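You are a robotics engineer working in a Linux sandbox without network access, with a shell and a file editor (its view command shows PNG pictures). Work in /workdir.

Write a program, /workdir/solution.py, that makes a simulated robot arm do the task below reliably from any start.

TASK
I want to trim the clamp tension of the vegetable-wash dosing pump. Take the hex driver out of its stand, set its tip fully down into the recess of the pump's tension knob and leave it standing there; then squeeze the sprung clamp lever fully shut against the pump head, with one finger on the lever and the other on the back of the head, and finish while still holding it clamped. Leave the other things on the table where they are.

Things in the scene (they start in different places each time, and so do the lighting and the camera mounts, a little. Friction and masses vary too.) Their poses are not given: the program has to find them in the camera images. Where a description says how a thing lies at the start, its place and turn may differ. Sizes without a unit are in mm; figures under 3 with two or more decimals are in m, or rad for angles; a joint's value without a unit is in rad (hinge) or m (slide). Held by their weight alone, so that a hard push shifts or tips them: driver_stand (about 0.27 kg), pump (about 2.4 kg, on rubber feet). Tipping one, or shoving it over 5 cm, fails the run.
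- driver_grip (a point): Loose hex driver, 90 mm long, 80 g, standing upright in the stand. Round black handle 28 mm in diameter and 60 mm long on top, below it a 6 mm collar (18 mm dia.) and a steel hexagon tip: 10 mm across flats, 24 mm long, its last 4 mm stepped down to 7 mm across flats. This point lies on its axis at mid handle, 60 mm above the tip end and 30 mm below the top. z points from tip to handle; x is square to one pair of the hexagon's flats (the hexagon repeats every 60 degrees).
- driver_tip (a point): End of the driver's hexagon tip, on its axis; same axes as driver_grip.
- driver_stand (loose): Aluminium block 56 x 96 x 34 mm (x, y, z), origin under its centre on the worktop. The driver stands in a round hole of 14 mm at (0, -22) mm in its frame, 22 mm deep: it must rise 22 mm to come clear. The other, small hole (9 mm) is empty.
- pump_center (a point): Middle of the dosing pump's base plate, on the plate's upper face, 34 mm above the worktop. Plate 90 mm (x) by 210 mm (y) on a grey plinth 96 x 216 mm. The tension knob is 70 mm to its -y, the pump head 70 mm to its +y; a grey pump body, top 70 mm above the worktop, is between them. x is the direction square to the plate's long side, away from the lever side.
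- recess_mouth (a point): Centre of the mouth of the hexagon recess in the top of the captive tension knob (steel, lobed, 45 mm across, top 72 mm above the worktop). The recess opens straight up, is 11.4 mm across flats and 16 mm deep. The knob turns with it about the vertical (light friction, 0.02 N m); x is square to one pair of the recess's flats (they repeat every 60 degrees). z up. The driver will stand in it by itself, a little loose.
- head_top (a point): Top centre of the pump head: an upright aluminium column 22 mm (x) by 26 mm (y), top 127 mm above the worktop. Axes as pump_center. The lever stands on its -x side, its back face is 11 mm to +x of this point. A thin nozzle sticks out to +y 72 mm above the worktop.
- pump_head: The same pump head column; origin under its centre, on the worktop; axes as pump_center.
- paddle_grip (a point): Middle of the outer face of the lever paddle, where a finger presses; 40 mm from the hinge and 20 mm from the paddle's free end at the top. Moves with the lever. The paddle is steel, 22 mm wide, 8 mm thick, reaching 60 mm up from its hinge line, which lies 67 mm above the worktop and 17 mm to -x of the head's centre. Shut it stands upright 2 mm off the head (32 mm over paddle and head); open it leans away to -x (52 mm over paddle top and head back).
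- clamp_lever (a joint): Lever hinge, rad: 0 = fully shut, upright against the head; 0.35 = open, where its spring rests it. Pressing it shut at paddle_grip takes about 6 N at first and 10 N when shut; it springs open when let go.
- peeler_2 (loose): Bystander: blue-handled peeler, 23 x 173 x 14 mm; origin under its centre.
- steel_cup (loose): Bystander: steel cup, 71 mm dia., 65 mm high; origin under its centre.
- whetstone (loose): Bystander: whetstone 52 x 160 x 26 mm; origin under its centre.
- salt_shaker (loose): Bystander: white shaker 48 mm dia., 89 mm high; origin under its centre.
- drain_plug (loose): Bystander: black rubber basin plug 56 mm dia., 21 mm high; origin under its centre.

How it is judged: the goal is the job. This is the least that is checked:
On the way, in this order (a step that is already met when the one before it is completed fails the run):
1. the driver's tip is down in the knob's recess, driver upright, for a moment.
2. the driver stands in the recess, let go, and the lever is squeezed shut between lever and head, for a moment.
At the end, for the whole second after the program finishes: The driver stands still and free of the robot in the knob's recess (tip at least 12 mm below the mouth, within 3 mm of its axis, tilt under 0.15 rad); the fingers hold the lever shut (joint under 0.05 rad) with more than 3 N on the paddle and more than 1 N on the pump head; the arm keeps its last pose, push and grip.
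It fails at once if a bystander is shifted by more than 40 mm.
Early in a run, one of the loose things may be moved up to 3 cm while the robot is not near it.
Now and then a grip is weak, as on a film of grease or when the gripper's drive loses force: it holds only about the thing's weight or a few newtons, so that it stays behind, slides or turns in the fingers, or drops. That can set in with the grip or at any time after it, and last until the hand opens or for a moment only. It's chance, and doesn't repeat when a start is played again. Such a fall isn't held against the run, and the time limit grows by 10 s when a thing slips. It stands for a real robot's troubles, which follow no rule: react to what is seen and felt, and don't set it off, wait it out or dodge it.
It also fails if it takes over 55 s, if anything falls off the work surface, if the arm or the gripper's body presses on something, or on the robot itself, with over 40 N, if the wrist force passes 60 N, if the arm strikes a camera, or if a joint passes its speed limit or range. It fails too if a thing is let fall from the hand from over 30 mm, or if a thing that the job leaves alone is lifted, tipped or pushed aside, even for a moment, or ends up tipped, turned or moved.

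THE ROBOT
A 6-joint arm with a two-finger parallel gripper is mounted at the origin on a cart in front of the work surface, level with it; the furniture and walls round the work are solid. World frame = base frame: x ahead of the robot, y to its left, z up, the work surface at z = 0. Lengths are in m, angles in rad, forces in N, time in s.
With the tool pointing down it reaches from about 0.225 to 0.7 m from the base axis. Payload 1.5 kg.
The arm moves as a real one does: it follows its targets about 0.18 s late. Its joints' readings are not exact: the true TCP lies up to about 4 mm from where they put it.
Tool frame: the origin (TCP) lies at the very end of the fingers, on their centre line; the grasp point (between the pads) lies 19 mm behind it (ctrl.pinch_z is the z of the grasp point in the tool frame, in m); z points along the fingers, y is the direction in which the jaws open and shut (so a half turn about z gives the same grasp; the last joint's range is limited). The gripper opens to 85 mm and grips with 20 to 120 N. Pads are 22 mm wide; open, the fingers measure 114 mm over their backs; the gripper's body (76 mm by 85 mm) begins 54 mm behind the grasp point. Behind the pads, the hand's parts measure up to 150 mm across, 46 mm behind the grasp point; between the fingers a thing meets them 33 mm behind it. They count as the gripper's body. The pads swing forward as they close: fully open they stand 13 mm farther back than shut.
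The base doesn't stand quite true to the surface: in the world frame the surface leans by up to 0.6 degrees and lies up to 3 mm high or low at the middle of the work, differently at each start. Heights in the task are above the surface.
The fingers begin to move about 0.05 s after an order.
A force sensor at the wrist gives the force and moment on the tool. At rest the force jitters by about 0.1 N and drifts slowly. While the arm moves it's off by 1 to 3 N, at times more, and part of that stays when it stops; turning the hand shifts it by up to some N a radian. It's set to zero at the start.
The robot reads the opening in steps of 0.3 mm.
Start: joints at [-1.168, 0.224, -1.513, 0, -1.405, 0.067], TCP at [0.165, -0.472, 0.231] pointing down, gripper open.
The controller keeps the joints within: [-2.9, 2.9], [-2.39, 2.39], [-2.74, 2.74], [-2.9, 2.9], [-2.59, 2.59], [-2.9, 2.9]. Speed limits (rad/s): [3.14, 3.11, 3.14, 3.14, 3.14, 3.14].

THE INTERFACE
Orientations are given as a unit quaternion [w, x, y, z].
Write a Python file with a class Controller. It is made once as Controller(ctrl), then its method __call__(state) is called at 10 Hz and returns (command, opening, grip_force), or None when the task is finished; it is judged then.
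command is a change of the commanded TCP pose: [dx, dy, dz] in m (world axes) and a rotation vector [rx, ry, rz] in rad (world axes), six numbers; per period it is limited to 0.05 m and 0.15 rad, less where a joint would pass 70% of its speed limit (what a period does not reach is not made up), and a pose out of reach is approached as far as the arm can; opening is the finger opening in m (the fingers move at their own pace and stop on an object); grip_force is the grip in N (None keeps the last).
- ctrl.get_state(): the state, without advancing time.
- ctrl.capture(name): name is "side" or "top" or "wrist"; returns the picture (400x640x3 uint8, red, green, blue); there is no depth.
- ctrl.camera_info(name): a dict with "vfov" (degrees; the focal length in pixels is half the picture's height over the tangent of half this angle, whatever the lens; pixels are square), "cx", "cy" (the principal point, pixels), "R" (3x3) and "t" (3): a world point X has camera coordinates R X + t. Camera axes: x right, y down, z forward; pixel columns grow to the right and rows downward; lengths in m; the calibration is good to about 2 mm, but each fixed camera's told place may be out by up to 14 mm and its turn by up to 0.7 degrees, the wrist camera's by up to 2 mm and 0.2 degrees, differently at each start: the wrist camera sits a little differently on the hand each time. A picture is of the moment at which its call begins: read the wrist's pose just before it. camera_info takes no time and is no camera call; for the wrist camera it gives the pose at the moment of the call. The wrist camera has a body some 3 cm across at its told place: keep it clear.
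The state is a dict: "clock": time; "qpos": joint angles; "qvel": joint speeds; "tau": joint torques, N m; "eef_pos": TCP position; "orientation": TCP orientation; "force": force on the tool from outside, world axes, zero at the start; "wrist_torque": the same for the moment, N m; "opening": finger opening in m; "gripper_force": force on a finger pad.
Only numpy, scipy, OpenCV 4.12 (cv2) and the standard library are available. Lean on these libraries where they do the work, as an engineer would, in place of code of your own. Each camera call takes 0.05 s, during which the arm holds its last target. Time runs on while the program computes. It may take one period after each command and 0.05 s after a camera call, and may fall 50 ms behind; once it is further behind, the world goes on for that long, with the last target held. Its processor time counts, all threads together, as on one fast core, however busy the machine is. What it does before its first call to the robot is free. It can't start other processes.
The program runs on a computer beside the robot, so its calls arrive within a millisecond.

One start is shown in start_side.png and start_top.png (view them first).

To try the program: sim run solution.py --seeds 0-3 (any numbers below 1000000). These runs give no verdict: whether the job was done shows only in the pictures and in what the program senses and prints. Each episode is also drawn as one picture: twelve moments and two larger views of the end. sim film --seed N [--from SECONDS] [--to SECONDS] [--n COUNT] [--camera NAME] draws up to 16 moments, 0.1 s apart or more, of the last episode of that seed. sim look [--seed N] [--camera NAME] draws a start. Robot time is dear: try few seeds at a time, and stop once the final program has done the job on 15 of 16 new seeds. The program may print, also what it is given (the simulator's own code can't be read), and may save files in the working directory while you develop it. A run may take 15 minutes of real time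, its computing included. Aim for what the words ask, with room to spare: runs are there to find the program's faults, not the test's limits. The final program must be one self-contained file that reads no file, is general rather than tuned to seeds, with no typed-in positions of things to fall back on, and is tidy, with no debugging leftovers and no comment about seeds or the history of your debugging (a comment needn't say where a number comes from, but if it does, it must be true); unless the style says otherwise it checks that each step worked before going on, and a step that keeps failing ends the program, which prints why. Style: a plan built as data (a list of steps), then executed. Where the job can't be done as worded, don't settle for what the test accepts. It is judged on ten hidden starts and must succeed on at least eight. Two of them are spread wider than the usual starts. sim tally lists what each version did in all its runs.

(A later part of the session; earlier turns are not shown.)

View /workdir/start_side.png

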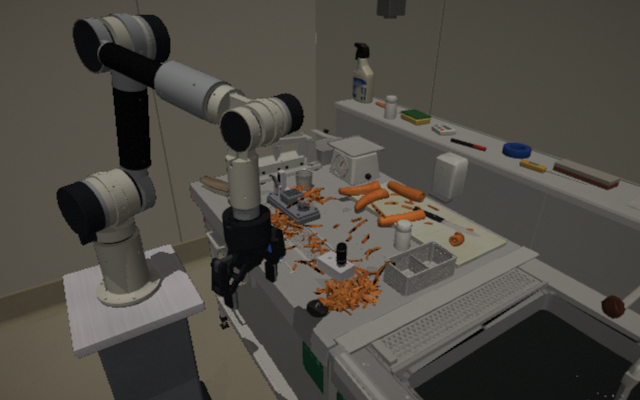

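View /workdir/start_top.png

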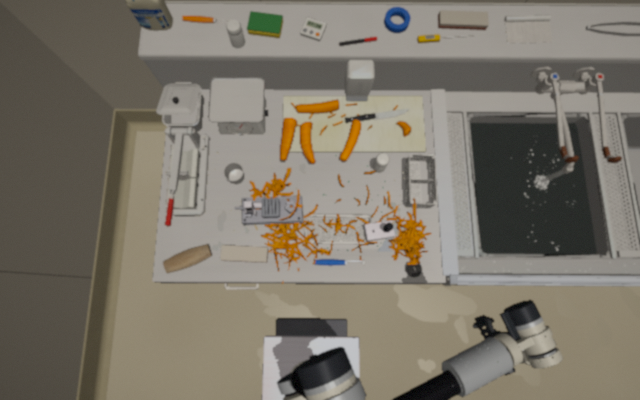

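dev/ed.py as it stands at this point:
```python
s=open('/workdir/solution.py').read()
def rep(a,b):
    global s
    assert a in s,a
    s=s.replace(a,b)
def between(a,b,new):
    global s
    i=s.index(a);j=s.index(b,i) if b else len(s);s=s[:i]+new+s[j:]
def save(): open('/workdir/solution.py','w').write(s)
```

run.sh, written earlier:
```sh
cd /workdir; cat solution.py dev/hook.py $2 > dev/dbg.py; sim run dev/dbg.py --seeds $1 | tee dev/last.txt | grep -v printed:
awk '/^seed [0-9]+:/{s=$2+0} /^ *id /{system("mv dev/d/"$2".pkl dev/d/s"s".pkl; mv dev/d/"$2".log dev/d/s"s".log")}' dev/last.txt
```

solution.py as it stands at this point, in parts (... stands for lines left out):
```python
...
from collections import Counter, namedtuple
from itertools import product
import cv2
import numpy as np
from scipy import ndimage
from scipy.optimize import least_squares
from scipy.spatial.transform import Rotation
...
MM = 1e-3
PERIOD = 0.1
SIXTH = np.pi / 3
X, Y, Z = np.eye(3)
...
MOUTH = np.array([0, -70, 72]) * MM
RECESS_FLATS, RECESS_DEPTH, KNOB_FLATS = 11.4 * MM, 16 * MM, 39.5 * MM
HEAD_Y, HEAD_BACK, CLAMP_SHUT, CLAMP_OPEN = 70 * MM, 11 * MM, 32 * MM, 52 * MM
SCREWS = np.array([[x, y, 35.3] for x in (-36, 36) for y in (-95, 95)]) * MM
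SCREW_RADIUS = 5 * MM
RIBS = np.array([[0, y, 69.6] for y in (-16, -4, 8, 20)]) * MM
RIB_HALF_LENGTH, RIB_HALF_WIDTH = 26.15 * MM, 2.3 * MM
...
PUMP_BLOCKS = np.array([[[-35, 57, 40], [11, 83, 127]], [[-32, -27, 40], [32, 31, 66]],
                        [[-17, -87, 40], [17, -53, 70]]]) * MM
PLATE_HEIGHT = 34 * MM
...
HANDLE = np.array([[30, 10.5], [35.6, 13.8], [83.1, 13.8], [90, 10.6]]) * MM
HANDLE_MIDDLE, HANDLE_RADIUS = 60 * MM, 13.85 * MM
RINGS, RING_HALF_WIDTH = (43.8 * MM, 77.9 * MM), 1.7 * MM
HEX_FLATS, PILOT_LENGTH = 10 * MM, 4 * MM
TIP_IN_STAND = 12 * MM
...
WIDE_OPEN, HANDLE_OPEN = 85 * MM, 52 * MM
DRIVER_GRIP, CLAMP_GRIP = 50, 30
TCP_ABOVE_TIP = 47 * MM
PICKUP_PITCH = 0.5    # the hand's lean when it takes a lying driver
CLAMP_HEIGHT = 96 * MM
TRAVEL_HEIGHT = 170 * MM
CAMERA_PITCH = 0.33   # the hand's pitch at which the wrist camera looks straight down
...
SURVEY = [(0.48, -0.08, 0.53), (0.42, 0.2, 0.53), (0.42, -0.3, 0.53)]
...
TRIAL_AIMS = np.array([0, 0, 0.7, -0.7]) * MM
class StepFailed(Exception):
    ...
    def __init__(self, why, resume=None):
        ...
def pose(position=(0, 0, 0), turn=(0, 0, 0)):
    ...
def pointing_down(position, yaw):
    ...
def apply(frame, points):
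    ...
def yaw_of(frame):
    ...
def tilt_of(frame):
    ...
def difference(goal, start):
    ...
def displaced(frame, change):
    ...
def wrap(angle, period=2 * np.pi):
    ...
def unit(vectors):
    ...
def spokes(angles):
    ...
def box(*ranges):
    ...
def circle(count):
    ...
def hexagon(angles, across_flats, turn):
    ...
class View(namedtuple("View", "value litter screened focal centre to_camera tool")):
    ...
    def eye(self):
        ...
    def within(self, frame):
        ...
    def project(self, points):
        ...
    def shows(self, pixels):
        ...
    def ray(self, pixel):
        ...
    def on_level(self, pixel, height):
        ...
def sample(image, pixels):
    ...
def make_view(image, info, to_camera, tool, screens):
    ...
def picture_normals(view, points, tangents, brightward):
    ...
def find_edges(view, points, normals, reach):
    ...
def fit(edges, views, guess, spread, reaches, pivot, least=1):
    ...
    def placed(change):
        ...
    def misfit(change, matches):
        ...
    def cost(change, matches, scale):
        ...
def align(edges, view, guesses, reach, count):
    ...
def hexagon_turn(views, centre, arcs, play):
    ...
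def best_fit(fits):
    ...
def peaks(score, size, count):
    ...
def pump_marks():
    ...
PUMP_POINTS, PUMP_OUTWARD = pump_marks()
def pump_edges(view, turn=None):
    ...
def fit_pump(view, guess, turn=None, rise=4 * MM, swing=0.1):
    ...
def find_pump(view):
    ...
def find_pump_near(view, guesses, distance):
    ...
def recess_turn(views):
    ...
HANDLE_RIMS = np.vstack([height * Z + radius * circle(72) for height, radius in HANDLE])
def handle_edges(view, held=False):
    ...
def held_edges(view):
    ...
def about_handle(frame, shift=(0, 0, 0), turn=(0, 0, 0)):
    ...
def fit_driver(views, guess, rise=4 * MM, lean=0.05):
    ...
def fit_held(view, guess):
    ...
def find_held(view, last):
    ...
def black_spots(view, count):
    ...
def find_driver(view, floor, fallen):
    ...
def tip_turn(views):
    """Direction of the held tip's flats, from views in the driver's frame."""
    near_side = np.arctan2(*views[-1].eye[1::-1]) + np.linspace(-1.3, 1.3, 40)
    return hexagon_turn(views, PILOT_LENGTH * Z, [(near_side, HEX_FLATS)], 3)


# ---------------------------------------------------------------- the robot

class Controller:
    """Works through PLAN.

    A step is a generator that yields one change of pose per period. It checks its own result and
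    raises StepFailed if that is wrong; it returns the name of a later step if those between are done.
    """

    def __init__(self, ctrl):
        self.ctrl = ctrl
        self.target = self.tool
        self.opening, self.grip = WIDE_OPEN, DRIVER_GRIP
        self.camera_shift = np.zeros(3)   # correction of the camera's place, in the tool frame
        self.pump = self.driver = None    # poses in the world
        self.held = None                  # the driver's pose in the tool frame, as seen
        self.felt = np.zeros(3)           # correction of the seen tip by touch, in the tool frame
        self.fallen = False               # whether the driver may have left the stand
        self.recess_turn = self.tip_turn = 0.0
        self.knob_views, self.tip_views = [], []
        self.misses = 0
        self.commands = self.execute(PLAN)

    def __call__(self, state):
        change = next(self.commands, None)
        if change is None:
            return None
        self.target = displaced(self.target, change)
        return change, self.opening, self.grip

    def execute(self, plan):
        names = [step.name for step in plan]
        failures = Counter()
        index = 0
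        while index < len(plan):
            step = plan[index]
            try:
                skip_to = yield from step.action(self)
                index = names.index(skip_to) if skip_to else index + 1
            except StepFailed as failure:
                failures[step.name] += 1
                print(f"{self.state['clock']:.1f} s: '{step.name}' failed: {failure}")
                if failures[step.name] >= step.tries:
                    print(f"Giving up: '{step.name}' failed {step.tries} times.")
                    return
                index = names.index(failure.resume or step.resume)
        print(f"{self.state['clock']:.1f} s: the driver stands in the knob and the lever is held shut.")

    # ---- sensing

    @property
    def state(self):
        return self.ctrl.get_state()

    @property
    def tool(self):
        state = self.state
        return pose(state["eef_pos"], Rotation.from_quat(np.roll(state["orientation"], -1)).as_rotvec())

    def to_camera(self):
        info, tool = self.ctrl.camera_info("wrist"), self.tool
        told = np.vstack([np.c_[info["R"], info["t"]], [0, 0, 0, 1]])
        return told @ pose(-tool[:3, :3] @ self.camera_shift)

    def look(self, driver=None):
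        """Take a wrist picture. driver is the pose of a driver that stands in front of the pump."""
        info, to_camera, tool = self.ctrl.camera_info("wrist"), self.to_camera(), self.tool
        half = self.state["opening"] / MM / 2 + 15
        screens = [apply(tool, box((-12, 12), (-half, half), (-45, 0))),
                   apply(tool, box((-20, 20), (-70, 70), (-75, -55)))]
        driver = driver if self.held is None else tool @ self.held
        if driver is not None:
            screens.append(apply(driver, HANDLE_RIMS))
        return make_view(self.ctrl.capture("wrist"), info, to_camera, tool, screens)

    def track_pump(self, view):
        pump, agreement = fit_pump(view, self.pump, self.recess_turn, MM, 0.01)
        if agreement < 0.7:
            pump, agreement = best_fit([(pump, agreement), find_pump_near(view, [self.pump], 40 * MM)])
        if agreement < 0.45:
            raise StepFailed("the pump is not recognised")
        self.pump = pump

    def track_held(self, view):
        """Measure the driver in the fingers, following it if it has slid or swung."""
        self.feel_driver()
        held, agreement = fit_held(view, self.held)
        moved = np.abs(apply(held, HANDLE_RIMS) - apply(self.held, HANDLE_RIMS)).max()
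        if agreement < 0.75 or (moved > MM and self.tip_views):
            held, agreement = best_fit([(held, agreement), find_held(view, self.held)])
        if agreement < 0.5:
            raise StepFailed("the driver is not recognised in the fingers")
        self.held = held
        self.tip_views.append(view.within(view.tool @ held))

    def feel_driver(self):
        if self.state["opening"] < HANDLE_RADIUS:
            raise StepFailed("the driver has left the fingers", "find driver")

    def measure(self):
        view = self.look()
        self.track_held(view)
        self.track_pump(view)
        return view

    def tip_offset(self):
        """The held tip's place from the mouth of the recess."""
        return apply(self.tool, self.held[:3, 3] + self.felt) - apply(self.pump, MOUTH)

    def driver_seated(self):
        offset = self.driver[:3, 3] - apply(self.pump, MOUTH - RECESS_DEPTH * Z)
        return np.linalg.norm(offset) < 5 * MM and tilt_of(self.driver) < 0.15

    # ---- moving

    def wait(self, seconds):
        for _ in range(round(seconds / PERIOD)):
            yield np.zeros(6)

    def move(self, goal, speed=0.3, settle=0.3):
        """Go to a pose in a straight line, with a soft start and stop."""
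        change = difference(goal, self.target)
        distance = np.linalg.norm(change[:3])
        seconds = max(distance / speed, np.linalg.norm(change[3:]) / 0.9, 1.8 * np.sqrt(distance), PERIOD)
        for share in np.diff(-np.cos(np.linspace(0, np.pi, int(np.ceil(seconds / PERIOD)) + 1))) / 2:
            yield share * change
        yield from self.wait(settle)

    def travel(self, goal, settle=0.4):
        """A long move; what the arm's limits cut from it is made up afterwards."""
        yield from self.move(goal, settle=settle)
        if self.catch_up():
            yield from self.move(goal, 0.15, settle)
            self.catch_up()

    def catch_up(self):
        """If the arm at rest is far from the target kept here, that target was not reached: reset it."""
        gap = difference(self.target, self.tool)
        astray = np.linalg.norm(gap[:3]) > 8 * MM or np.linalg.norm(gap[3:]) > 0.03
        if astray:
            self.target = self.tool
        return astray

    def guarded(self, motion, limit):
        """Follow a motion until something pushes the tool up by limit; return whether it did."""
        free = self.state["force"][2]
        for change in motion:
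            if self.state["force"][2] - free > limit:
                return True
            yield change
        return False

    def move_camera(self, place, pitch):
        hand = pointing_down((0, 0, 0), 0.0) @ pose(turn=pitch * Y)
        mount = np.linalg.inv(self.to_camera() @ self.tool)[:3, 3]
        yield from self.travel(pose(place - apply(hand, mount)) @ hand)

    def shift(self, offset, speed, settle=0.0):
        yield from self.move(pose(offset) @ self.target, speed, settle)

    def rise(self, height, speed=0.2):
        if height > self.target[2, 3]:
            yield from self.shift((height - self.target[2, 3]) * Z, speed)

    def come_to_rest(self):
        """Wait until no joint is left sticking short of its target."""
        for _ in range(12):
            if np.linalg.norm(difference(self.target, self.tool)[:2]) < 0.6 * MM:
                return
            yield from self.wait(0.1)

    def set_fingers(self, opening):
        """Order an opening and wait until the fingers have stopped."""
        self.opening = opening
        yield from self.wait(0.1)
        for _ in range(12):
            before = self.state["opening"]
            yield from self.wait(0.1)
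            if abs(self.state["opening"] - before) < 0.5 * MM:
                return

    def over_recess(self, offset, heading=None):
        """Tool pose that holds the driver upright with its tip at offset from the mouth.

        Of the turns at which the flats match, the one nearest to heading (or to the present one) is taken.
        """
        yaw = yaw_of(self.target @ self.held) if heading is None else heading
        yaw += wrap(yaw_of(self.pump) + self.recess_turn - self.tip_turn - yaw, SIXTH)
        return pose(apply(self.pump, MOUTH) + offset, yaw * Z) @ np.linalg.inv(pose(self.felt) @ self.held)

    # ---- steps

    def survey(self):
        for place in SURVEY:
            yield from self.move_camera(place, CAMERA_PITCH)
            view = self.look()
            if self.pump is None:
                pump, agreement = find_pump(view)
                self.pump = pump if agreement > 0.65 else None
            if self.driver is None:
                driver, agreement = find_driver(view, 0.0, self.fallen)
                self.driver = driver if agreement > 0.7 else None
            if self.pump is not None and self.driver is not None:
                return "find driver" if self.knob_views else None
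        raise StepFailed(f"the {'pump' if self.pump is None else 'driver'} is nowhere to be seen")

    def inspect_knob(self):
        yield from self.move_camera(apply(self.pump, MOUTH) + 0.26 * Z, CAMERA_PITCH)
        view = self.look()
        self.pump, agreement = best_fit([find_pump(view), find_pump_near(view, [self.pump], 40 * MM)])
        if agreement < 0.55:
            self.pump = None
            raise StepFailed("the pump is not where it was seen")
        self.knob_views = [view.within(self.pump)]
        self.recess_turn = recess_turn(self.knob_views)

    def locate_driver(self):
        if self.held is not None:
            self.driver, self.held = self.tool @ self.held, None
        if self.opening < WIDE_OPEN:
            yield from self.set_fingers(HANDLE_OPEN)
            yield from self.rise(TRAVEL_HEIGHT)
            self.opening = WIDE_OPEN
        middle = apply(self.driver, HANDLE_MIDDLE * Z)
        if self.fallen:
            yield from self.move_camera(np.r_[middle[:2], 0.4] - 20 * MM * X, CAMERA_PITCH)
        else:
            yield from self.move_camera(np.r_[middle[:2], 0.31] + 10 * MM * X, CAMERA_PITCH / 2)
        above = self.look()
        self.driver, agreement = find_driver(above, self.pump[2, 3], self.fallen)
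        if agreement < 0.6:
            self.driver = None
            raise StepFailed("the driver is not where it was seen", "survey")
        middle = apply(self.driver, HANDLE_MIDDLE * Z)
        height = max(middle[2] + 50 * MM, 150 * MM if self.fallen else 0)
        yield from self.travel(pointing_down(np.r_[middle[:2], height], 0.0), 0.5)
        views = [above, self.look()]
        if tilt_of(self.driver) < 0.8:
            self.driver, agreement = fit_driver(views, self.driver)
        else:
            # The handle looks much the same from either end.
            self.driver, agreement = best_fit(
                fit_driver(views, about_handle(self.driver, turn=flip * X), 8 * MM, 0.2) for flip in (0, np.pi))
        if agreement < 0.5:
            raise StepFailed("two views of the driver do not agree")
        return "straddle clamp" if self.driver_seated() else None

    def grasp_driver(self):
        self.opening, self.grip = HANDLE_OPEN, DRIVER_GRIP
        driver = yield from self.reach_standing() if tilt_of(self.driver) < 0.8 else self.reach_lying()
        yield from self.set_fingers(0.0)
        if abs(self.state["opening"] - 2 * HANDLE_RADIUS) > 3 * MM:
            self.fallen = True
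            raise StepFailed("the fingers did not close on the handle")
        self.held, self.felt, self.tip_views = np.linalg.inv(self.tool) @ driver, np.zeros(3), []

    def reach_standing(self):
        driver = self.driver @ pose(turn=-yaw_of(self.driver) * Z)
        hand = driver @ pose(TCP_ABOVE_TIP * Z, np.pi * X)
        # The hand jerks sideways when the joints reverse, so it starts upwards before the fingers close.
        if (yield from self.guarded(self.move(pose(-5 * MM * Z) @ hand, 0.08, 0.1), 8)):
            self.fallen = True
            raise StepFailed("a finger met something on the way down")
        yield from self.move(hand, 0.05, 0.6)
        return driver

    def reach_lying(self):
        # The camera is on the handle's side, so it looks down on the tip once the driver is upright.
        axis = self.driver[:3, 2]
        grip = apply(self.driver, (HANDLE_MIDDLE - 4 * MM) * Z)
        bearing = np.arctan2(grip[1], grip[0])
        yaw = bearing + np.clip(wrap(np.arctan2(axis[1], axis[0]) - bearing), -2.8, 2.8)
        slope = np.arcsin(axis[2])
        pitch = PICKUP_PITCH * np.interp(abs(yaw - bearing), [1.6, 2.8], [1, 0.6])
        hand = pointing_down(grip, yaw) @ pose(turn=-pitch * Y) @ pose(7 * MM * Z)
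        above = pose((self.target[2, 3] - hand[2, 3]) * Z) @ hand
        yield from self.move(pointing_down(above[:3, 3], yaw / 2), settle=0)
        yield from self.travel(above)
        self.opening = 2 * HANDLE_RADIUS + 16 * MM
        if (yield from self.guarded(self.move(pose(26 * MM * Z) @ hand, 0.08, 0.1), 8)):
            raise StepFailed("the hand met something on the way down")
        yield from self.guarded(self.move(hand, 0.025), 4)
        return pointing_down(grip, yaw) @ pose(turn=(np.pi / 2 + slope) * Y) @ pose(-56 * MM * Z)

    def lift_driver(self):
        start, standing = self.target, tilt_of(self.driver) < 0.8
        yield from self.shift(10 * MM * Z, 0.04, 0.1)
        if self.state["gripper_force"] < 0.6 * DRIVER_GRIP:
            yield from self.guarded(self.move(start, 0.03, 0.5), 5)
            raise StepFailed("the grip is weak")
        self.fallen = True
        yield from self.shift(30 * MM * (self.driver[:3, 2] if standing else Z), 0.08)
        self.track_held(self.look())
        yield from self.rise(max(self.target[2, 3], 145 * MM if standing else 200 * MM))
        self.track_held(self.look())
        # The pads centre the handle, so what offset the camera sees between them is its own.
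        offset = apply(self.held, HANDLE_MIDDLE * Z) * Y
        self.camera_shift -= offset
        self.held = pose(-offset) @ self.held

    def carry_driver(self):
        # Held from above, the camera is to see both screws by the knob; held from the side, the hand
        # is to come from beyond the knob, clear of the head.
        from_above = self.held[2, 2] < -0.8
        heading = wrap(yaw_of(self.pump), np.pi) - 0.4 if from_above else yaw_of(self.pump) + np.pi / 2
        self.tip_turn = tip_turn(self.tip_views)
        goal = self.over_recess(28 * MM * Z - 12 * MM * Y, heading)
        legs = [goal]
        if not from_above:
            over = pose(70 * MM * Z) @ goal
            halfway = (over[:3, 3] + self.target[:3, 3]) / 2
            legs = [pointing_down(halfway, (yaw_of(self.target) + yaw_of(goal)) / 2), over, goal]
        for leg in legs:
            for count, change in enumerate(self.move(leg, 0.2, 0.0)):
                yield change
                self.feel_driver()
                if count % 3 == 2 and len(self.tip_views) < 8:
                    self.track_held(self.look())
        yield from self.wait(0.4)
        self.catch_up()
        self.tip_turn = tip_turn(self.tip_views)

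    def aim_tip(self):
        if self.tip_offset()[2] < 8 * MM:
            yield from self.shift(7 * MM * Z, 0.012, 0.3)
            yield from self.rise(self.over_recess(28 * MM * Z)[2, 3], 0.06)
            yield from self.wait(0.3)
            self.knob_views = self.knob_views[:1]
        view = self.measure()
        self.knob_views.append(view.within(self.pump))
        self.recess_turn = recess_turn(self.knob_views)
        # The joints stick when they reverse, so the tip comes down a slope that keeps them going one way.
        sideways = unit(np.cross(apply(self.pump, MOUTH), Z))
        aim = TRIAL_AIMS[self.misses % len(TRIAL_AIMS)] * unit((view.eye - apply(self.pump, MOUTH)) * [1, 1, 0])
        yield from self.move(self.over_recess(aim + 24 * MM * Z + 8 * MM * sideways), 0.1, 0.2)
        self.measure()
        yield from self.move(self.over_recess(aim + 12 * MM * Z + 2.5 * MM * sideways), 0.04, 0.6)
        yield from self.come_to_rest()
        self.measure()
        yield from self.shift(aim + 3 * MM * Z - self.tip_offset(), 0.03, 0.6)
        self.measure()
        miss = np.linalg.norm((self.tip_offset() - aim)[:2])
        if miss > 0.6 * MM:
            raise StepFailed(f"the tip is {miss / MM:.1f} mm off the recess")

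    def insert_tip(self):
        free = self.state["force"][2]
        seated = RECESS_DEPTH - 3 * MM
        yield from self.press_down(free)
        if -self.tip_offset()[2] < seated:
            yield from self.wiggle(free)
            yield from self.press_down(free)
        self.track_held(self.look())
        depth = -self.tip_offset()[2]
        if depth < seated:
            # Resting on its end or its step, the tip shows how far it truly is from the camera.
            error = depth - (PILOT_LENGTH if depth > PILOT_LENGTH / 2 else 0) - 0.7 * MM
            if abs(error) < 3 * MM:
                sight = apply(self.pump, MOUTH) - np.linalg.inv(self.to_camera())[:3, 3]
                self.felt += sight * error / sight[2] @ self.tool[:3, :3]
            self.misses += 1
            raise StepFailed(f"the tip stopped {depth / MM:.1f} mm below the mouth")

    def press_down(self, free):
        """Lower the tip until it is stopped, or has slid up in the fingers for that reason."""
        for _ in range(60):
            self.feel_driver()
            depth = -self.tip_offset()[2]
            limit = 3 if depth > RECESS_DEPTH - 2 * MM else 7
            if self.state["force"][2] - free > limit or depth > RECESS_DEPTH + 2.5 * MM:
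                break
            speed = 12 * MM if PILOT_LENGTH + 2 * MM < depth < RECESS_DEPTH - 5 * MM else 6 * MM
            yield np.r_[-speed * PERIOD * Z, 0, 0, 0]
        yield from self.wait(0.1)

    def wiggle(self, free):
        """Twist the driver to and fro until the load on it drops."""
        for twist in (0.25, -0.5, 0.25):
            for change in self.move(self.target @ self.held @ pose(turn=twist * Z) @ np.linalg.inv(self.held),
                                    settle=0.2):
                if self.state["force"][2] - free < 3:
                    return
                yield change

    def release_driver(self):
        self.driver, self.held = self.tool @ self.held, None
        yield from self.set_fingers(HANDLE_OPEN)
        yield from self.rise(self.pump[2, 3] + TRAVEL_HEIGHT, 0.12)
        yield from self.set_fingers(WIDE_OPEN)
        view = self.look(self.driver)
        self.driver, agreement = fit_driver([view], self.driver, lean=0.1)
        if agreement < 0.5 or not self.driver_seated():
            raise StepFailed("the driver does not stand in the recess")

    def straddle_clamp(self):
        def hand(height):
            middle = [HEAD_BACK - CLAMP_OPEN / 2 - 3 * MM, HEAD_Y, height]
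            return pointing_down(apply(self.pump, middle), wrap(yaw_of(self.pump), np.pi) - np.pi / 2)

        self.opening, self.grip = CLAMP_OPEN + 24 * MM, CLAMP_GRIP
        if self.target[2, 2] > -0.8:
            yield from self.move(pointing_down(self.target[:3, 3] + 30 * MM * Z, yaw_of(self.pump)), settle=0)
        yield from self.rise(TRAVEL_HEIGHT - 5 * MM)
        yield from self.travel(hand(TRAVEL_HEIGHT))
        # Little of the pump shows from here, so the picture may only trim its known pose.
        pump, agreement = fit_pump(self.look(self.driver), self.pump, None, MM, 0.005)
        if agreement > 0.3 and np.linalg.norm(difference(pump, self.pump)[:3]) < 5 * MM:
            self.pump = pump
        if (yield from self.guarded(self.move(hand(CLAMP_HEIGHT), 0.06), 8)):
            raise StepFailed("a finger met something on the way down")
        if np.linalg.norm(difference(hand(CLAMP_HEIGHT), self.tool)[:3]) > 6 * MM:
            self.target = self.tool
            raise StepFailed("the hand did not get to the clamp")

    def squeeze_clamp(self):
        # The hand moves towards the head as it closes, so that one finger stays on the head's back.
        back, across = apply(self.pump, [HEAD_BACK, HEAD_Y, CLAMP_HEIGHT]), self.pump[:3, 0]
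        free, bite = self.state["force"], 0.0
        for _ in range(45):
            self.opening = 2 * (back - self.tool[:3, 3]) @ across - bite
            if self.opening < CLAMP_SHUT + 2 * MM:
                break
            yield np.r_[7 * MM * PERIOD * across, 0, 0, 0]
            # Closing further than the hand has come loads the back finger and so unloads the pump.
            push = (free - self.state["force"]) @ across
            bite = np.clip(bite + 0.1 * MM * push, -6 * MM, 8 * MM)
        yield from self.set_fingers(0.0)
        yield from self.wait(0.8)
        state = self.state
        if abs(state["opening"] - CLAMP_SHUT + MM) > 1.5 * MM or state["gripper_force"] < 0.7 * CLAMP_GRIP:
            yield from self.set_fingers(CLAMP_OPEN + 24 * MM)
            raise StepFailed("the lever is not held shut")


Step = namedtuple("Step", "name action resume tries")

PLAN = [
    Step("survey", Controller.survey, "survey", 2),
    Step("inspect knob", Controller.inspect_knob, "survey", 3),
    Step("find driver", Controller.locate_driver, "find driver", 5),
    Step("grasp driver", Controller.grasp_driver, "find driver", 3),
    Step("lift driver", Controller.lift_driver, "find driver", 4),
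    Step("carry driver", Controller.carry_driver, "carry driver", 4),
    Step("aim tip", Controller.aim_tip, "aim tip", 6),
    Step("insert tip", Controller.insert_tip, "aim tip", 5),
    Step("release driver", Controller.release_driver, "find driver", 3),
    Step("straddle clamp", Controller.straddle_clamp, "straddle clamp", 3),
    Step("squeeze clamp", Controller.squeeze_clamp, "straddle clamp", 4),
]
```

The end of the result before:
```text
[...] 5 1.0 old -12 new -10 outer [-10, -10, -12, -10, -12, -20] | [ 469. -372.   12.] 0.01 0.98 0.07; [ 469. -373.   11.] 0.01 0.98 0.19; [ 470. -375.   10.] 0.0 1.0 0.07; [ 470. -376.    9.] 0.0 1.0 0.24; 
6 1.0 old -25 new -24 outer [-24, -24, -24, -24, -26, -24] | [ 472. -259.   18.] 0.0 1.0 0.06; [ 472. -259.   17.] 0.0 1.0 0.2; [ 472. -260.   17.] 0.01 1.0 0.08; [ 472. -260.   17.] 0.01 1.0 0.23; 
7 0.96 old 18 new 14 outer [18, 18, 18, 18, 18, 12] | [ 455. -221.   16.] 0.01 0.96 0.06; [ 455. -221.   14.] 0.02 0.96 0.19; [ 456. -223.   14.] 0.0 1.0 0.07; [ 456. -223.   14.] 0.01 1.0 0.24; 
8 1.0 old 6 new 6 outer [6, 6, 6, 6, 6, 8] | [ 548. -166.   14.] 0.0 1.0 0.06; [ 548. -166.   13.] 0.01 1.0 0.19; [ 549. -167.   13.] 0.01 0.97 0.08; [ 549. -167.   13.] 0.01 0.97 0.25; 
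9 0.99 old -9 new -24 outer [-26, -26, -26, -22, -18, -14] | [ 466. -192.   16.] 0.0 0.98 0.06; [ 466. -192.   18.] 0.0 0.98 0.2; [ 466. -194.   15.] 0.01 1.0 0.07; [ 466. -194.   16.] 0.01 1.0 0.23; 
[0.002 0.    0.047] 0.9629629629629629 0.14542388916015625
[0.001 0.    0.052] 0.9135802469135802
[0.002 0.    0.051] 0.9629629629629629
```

```bash
cd /workdir/dev; python3 - <<'E'
from ed import *
rep("39.5 * MM","38.5 * MM")
rep('''following it if it has slid or swung."""''','''also if it has slid or swung; return whether it was seen."""''')
rep('''            raise StepFailed("the driver is not recognised in the fingers")
        self.held = held
        self.tip_views.append(view.within(view.tool @ held))
''','''            return False
        # The pads centre the handle, so what offset the camera sees between them is its own.
        offset = apply(held, HANDLE_MIDDLE * Z) * Y * (not self.tip_views)
        self.camera_shift -= offset
        self.held = pose(-offset) @ held
        self.tip_views.append(view.within(view.tool @ held))
        return True
''')
rep('''        self.track_held(view)
        self.track_pump(view)
''','''        if not self.track_held(view):
            raise StepFailed("the driver is not recognised in the fingers")
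        self.track_pump(view)
''')
between('''        # The pads centre the handle, so what offset the camera sees between them is its own.
        offset = apply(self.held''',"\n    def carry_driver","")
rep('''    near_side = np.arctan2(*views''','''    if not views:
        return 0.0
    near_side = np.arctan2(*views''')
save()
E
bash run.sh 2-3;  bash run.sh 9-16
```

```text
seed 2: ran (32.22 s, 0.47 s of it while the program computed)
  peaks (forces smoothed over 0.04 s; joint_speed as a share of its limit): {'wrist_N': 12.77, 'joint_speed': 0.49}
    id 738149
      WEAK at 8.6 lift driver 28.9
    9.7 s: 'lift driver' failed: the grip is weak
      20.8 aim tip [0.02 0.05 3.05] [ 0.15  0.03 -0.95] turns [-12. -26.]
      23.8 insert tip [  0.24  -0.26 -16.44] [-1.06 -0.17  4.96] turns [-12. -26.]
      stands [  0.58  -0.4  -15.74] 0.008
      clamp 0.03124 32.7 [-0.29  1.45 10.59] [-5.59 71.72 98.84]
    30.9 s: the driver stands in the knob and the lever is held shut.
seed 3: ran (34.28 s, 0.58 s of it while the program computed)
  peaks (forces smoothed over 0.04 s; joint_speed as a share of its limit): {'wrist_N': 12.91, 'joint_speed': 0.49}
    id 185943
      WEAK at 8.8 lift driver 19.1
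    10.0 s: 'lift driver' failed: the grip is weak
      21.4 aim tip [-0.03 -0.01  2.93] [-0.69  0.08 -0.93] turns [-10. -12.]
      25.0 insert tip [ -0.05   0.01 -16.26] [-0.8   0.15  1.19] turns [-10. -12.]
      stands [  0.17  -0.05 -15.91] 0.021
      clamp 0.030956 32.3 [-3.   -3.53  9.4 ] [-6.63 71.79 97.87]
    33.0 s: the driver stands in the knob and the lever is held shut.
seed 2 drawn, picture: /workdir/pics/film_20_2.png
seed 3 drawn, picture: /workdir/pics/film_20_3.png
2 run
seed 9: ran (26.63 s, 0.38 s of it while the program computed)
  peaks (forces smoothed over 0.04 s; joint_speed as a share of its limit): {'wrist_N': 14.78, 'joint_speed': 0.48}
    id 881097
      14.5 aim tip [0.01 0.07 2.98] [-0.54  1.19 -1.04] turns [-24. -14.]
      17.5 insert tip [  0.12  -0.13 -15.99] [-2.58  0.89  6.22] turns [-24. -14.]
      stands [  0.76   0.24 -15.  ] 0.003
      clamp 0.03124 33.5 [ 3.21 -3.82 12.05] [-4.94 71.77 98.63]
    25.3 s: the driver stands in the knob and the lever is held shut.
seed 10: ran (25.95 s, 0.5 s of it while the program computed)
  peaks (forces smoothed over 0.04 s; joint_speed as a share of its limit): {'wrist_N': 12.49, 'joint_speed': 0.46}
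    id 721749
      WEAK at 9.4 lift driver 20.7
      13.9 aim tip [0.04 0.02 2.96] [ 0.23 -0.78 -0.63] turns [14. 26.]
      16.9 insert tip [  0.51   0.3  -15.82] [-0.47 -0.72  5.46] turns [14. 26.]
      stands [  0.98   0.41 -14.85] 0.006
      clamp 0.03124 33.1 [ 0.47 -0.53 10.04] [-5.76 71.89 98.73]
    24.6 s: the driver stands in the knob and the lever is held shut.
seed 11: ran (26.06 s, 0.51 s of it while the program computed)
  peaks (forces smoothed over 0.04 s; joint_speed as a share of its limit): {'wrist_N': 13.18, 'joint_speed': 0.47}
    id 553329
      13.9 aim tip [-0.04  0.03  2.82] [ 0.79  0.08 -0.69] turns [ 28. -26.]
      16.9 insert tip [  0.21   0.01 -15.67] [-0.78  0.21  6.85] turns [ 28. -26.]
      stands [  0.79  -0.09 -14.8 ] 0.005
      clamp 0.03124 31.7 [-2.16  0.24 11.7 ] [-5.7  71.87 98.94]
    24.8 s: the driver stands in the knob and the lever is held shut.
seed 12: ran (27.69 s, 0.54 s of it while the program computed)
  peaks (forces smoothed over 0.04 s; joint_speed as a share of its limit): {'wrist_N': 13.69, 'joint_speed': 0.47}
    id 525661
      15.3 aim tip [0.03 0.32 3.02] [ 0.19 -0.48 -0.92] turns [-8. -8.]
      18.4 insert tip [  0.34   0.01 -16.18] [-1.43 -1.19  7.5 ] turns [-8. -8.]
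      stands [  0.51   0.3  -15.86] 0.015
      clamp 0.03124 31.1 [-2.54 -1.21 11.46] [-5.96 71.68 98.22]
    26.4 s: the driver stands in the knob and the lever is held shut.
seed 13: ran (25.55 s, 0.4 s of it while the program computed)
  peaks (forces smoothed over 0.04 s; joint_speed as a share of its limit): {'wrist_N': 13.25, 'joint_speed': 0.49}
    id 144909
      14.3 aim tip [-0.06 -0.22  2.69] [ 0.14 -0.14 -1.12] turns [-12. -22.]
      17.2 insert tip [  0.56  -0.04 -15.58] [-0.46  0.14  6.48] turns [-12. -22.]
      stands [  0.82  -0.43 -14.77] 0.001
      clamp 0.03124 32.2 [-1.75  0.26 11.57] [-5.91 72.3  98.77]
    24.2 s: the driver stands in the knob and the lever is held shut.
seed 14: ran (25.47 s, 0.47 s of it while the program computed)
  peaks (forces smoothed over 0.04 s; joint_speed as a share of its limit): {'wrist_N': 12.08, 'joint_speed': 0.5}
    id 131388
      14.1 aim tip [-0.01  0.07  2.74] [ 0.23  0.03 -0.63] turns [26.  6.]
      17.1 insert tip [  0.36   0.19 -15.73] [-1.38 -0.15  6.99] turns [26.  6.]
      stands [  0.77   0.24 -14.59] 0.006
      clamp 0.03124 31.5 [-2.54 -3.08 11.13] [-6.38 70.82 97.91]
    24.2 s: the driver stands in the knob and the lever is held shut.
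seed 15: ran (26.1 s, 0.55 s of it while the program computed)
  peaks (forces smoothed over 0.04 s; joint_speed as a share of its limit): {'wrist_N': 12.85, 'joint_speed': 0.49}
    id 873514
      14.4 aim tip [0.03 0.14 2.73] [-0.22  0.15 -0.83] turns [ 10. -12.]
      17.5 insert tip [  0.42   0.17 -16.31] [-1.8  -0.25  6.67] turns [ 10. -12.]
      stands [  0.87  -0.03 -15.33] 0.007
      clamp 0.03124 32.2 [-1.34 -0.2  11.04] [-6.03 72.38 98.47]
    24.8 s: the driver stands in the knob and the lever is held shut.
seed 16: ran (26.01 s, 0.46 s of it while the program computed)
  peaks (forces smoothed over 0.04 s; joint_speed as a share of its limit): {'wrist_N': 14.32, 'joint_speed': 0.5}
    id 347629
      14.7 aim tip [0.   0.08 2.75] [ 0.45  0.07 -0.69] turns [  0. -14.]
      17.6 insert tip [  0.27   0.18 -15.92] [-1.22 -0.33  7.79] turns [  0. -14.]
      stands [  0.82  -0.15 -14.99] 0.007
      clamp 0.03124 32.9 [ 0.93 -1.68 12.05] [-5.35 71.87 98.54]
    24.7 s: the driver stands in the knob and the lever is held shut.
seed 9 drawn, picture: /workdir/pics/film_28_9.png
seed 10 drawn, picture: /workdir/pics/film_28_10.png
seed 11 drawn, picture: /workdir/pics/film_28_11.png
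seed 12 drawn, picture: /workdir/pics/film_28_12.png
seed 13 drawn, picture: /workdir/pics/film_28_13.png
seed 14 drawn, picture: /workdir/pics/film_28_14.png
seed 15 drawn, picture: /workdir/pics/film_28_15.png
seed 16 drawn, picture: /workdir/pics/film_28_16.png
8 run
```

```bash
cd /workdir/dev; cat > drop.py <<'E'

_D=Controller
class Controller(_D):
    n=0
    def __call__(s,st):
        r=super().__call__(st)
        if s.n or _L['cur']=='carry driver': s.n+=1
        k=3+int(s.id)%9
        if r is not None and k<=s.n<k+3: return r[0],.034,r[2]
        return r
E
bash run.sh 11-13 dev/drop.py; for s in 11 12 13; do grep -v '^  \.' d/s$s.log | sed -n '/FAILED/,$p' | head -50; done
```

```text
seed 11: stopped at 25.82 s: the program stopped with an error, or used up its computing time (25.82 s, 0.97 s of it while the program computed)
  peaks (forces smoothed over 0.04 s; joint_speed as a share of its limit): {'wrist_N': 8.23, 'joint_speed': 0.42}
    Traceback (most recent call last):
      File "/workdir/dev/dbg.py", line 969, in __call__
        r=super().__call__(st)
      File "/workdir/dev/dbg.py", line 960, in __call__
        try: r=super().__call__(st)
               ~~~~~~~~~~~~~~~~^^^^
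      File "/workdir/dev/dbg.py", line 492, in __call__
        change = next(self.commands, None)
      File "/workdir/dev/dbg.py", line 505, in execute
        skip_to = yield from step.action(self)
                  ^^^^^^^^^^^^^^^^^^^^^^^^^^^^
      File "/workdir/dev/dbg.py", line 938, in a
        try: return (yield from st.action(c))
                     ^^^^^^^^^^^^^^^^^^^^^^^
      File "/workdir/dev/dbg.py", line 797, in aim_tip
        view = self.measure()
      File "/workdir/dev/dbg.py", line 575, in measure
        self.track_pump(view)
        ~~~~~~~~~~~~~~~^^^^^^
      File "/workdir/dev/dbg.py", line 546, in track_pump
        pump, agreement = best_fit([(pump, agreement), find_pump_near(view, [self.pump], 40 * MM)])
                                                       ~~~~~~~~~~~~~~^^^^^^^^^^^^^^^^^^^^^^^^^^^^
      File "/workdir/dev/dbg.py", line 929, in g
        else: o=np.round(r,3) if r is not None else r
                ~~~~~~~~^^^^^
    TypeError: unsupported operand type(s) for *: 'NoneType' and 'float'
    id 553329
      WEAK at 9.9 carry driver 0.0
    10.8 s: 'carry driver' failed: the driver has left the fingers
      25.8 aim tip [  0.14 -12.39  28.57] [ 0.4   2.42 -0.86] turns [28. 10.]
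seed 12: stopped at 28.76 s: the program stopped with an error, or used up its computing time (28.76 s, 0.81 s of it while the program computed)
  peaks (forces smoothed over 0.04 s; joint_speed as a share of its limit): {'wrist_N': 6.53, 'joint_speed': 0.55}
    Traceback (most recent call last):
      File "/workdir/dev/dbg.py", line 969, in __call__
        r=super().__call__(st)
      File "/workdir/dev/dbg.py", line 960, in __call__
        try: r=super().__call__(st)
               ~~~~~~~~~~~~~~~~^^^^
      File "/workdir/dev/dbg.py", line 492, in __call__
        change = next(self.commands, None)
      File "/workdir/dev/dbg.py", line 505, in execute
        skip_to = yield from step.action(self)
                  ^^^^^^^^^^^^^^^^^^^^^^^^^^^^
      File "/workdir/dev/dbg.py", line 938, in a
        try: return (yield from st.action(c))
                     ^^^^^^^^^^^^^^^^^^^^^^^
      File "/workdir/dev/dbg.py", line 797, in aim_tip
        view = self.measure()
      File "/workdir/dev/dbg.py", line 575, in measure
        self.track_pump(view)
        ~~~~~~~~~~~~~~~^^^^^^
      File "/workdir/dev/dbg.py", line 546, in track_pump
        pump, agreement = best_fit([(pump, agreement), find_pump_near(view, [self.pump], 40 * MM)])
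                                                       ~~~~~~~~~~~~~~^^^^^^^^^^^^^^^^^^^^^^^^^^^^
      File "/workdir/dev/dbg.py", line 929, in g
        else: o=np.round(r,3) if r is not None else r
                ~~~~~~~~^^^^^
    TypeError: unsupported operand type(s) for *: 'NoneType' and 'float'
    id 525661
      WEAK at 11.1 carry driver 0.0
    11.7 s: 'carry driver' failed: the driver has left the fingers
      28.8 aim tip [  0.11 -12.52  28.56] [-0.12  0.23 -0.4 ] turns [-8. 20.]
seed 13: stopped at 24.54 s: the program stopped with an error, or used up its computing time (24.54 s, 0.99 s of it while the program computed)
  peaks (forces smoothed over 0.04 s; joint_speed as a share of its limit): {'wrist_N': 9.2, 'joint_speed': 0.5}
    Traceback (most recent call last):
      File "/workdir/dev/dbg.py", line 969, in __call__
        r=super().__call__(st)
      File "/workdir/dev/dbg.py", line 960, in __call__
        try: r=super().__call__(st)
               ~~~~~~~~~~~~~~~~^^^^
      File "/workdir/dev/dbg.py", line 492, in __call__
        change = next(self.commands, None)
      File "/workdir/dev/dbg.py", line 505, in execute
        skip_to = yield from step.action(self)
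                  ^^^^^^^^^^^^^^^^^^^^^^^^^^^^
      File "/workdir/dev/dbg.py", line 938, in a
        try: return (yield from st.action(c))
                     ^^^^^^^^^^^^^^^^^^^^^^^
      File "/workdir/dev/dbg.py", line 797, in aim_tip
        view = self.measure()
      File "/workdir/dev/dbg.py", line 575, in measure
        self.track_pump(view)
        ~~~~~~~~~~~~~~~^^^^^^
      File "/workdir/dev/dbg.py", line 546, in track_pump
        pump, agreement = best_fit([(pump, agreement), find_pump_near(view, [self.pump], 40 * MM)])
                                                       ~~~~~~~~~~~~~~^^^^^^^^^^^^^^^^^^^^^^^^^^^^
      File "/workdir/dev/dbg.py", line 929, in g
        else: o=np.round(r,3) if r is not None else r
                ~~~~~~~~^^^^^
    TypeError: unsupported operand type(s) for *: 'NoneType' and 'float'
    id 144909
      WEAK at 10.2 carry driver 0.0
    11.0 s: 'carry driver' failed: the driver has left the fingers
      24.5 aim tip [  0.29 -12.18  28.54] [ 0.16  1.72 -2.66] turns [-12.   4.]
seed 11 drawn, picture: /workdir/pics/film_31_11.png
seed 12 drawn, picture: /workdir/pics/film_31_12.png
seed 13 drawn, picture: /workdir/pics/film_31_13.png
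3 run
FAILED the driver has left the fingers
10.82 == find driver
     find_driver v8 [ 587.39 -247.93    6.57] z[0.79 0.6  0.11] yaw -0.811 ag 0.97 (0.22s)
     fit_driver v9 [ 585.57 -246.25   10.93] z[0.81 0.59 0.05] yaw -0.889 ag 0.83 (0.01s)
     fit_driver v9 [ 683.29 -175.36   13.11] z[-0.81 -0.59  0.01] yaw -0.952 ag 0.91 (0.01s)
14.31 == grasp driver
20.91 == lift driver
     fit_held v10 [-52.81   0.11  15.12] z[ 0.92 -0.   -0.39] yaw -3.140 ag 0.96 (0.01s)
     fit_held v11 [-53.14   0.26  15.35] z[ 0.92 -0.   -0.39] yaw -3.140 ag 0.99 (0.01s)
22.61 == carry driver
     tip_turn v11 0.209 (0.02s)
     fit_held v12 [-53.18   0.33  15.4 ] z[ 0.92 -0.   -0.39] yaw -3.140 ag 0.99 (0.01s)
     fit_held v13 [-53.31   0.26  15.47] z[ 0.92 -0.   -0.39] yaw -3.140 ag 0.97 (0.01s)
     fit_held v14 [-53.23   0.23  15.42] z[ 0.92 -0.   -0.39] yaw -3.140 ag 0.97 (0.01s)
     fit_held v15 [-53.44   0.25  15.44] z[ 0.92 -0.   -0.39] yaw -3.140 ag 0.97 (0.01s)
     fit_held v16 [-53.65   0.26  15.67] z[ 0.92 -0.   -0.39] yaw -3.140 ag 0.96 (0.01s)
     fit_held v17 [-53.71   0.25  15.63] z[ 0.92 -0.   -0.38] yaw -3.140 ag 0.96 (0.01s)
     tip_turn v17 0.175 (0.06s)
25.77 == aim tip
     fit_held v18 [-53.64   0.24  15.62] z[ 0.92 -0.   -0.39] yaw -3.140 ag 0.99 (0.01s)
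     fit_pump v18 [623.67 -37.39  -0.28] z[0. 0. 1.] yaw -0.332 ag 0.00 (0.00s)
FAILED the driver has left the fingers
11.74 == find driver
     find_driver v10 [411.43  73.16   9.12] z[ 0.46 -0.88  0.11] yaw 0.446 ag 0.99 (0.22s)
     fit_driver v11 [410.53  72.35   8.23] z[ 0.47 -0.88  0.1 ] yaw 0.459 ag 0.85 (0.01s)
     fit_driver v11 [465.26 -34.69  13.01] z[-0.44  0.9   0.01] yaw 0.464 ag 0.95 (0.01s)
14.93 == grasp driver
21.13 == lift driver
     fit_held v12 [-47.59  -0.09  15.23] z[ 0.91  0.   -0.42] yaw 3.141 ag 0.97 (0.01s)
     fit_held v13 [-47.47  -0.07  15.06] z[ 0.91  0.   -0.42] yaw 3.141 ag 0.99 (0.01s)
22.83 == carry driver
     tip_turn v13 0.349 (0.01s)
     fit_held v14 [-47.5   -0.13  15.09] z[ 0.91  0.   -0.42] yaw 3.141 ag 0.91 (0.01s)
     fit_held v15 [-47.38  -0.1   14.97] z[ 0.91  0.   -0.42] yaw 3.141 ag 0.97 (0.01s)
     fit_held v16 [-47.46  -0.08  15.11] z[ 0.91  0.   -0.42] yaw 3.141 ag 0.96 (0.01s)
     fit_held v17 [-47.63  -0.05  15.21] z[ 0.91  0.   -0.42] yaw 3.141 ag 1.00 (0.01s)
     fit_held v18 [-47.64  -0.07  15.28] z[ 0.91  0.   -0.42] yaw 3.141 ag 1.00 (0.01s)
     fit_held v19 [-47.58  -0.07  15.19] z[ 0.91  0.   -0.42] yaw 3.141 ag 0.99 (0.01s)
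     tip_turn v19 0.349 (0.07s)
28.71 == aim tip
     fit_held v20 [-47.91   0.1   15.37] z[ 0.91 -0.   -0.41] yaw 3.141 ag 0.95 (0.01s)
     fit_pump v20 [491.27 167.69   4.48] z[0. 0. 1.] yaw -0.226 ag 0.00 (0.00s)
FAILED the driver has left the fingers
11.02 == find driver
     find_driver v8 [ 473.56 -174.17   18.74] z[ 1.   -0.03  0.02] yaw -0.015 ag 0.97 (0.24s)
     fit_driver v9 [ 473.76 -173.76   15.63] z[ 1.   -0.03  0.02] yaw -0.015 ag 0.97 (0.02s)
     fit_driver v9 [ 594.06 -178.26   12.03] z[-1.    0.04  0.07] yaw 3.101 ag 0.84 (0.01s)
14.53 == grasp driver
19.02 == lift driver
     fit_held v10 [-48.17   0.1   21.65] z[ 0.87  0.   -0.49] yaw 3.141 ag 0.96 (0.01s)
     fit_held v11 [-48.35   0.1   21.8 ] z[ 0.87 -0.   -0.49] yaw 3.141 ag 0.93 (0.01s)
20.73 == carry driver
     tip_turn v11 0.105 (0.02s)
     fit_held v12 [-48.37   0.14  21.85] z[ 0.87 -0.   -0.49] yaw 3.141 ag 0.93 (0.01s)
     fit_held v13 [-48.48   0.08  21.84] z[ 0.87 -0.   -0.48] yaw 3.141 ag 0.95 (0.01s)
     fit_held v14 [-48.59   0.06  21.99] z[ 0.87 -0.   -0.49] yaw 3.141 ag 0.94 (0.01s)
     fit_held v15 [-48.44   0.16  21.82] z[ 0.87 -0.   -0.49] yaw 3.141 ag 0.94 (0.01s)
     fit_held v16 [-48.64   0.11  21.92] z[ 0.88 -0.   -0.48] yaw 3.141 ag 0.94 (0.01s)
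     fit_held v17 [-48.79   0.04  22.11] z[ 0.88 -0.   -0.48] yaw 3.141 ag 0.96 (0.01s)
     tip_turn v17 0.07 (0.07s)
24.49 == aim tip
     fit_held v18 [-49.04   0.04  21.97] z[ 0.88 -0.   -0.48] yaw 3.141 ag 0.94 (0.01s)
     fit_pump v18 [644.53 -54.57   3.54] z[0. 0. 1.] yaw -0.170 ag 0.00 (0.00s)
```

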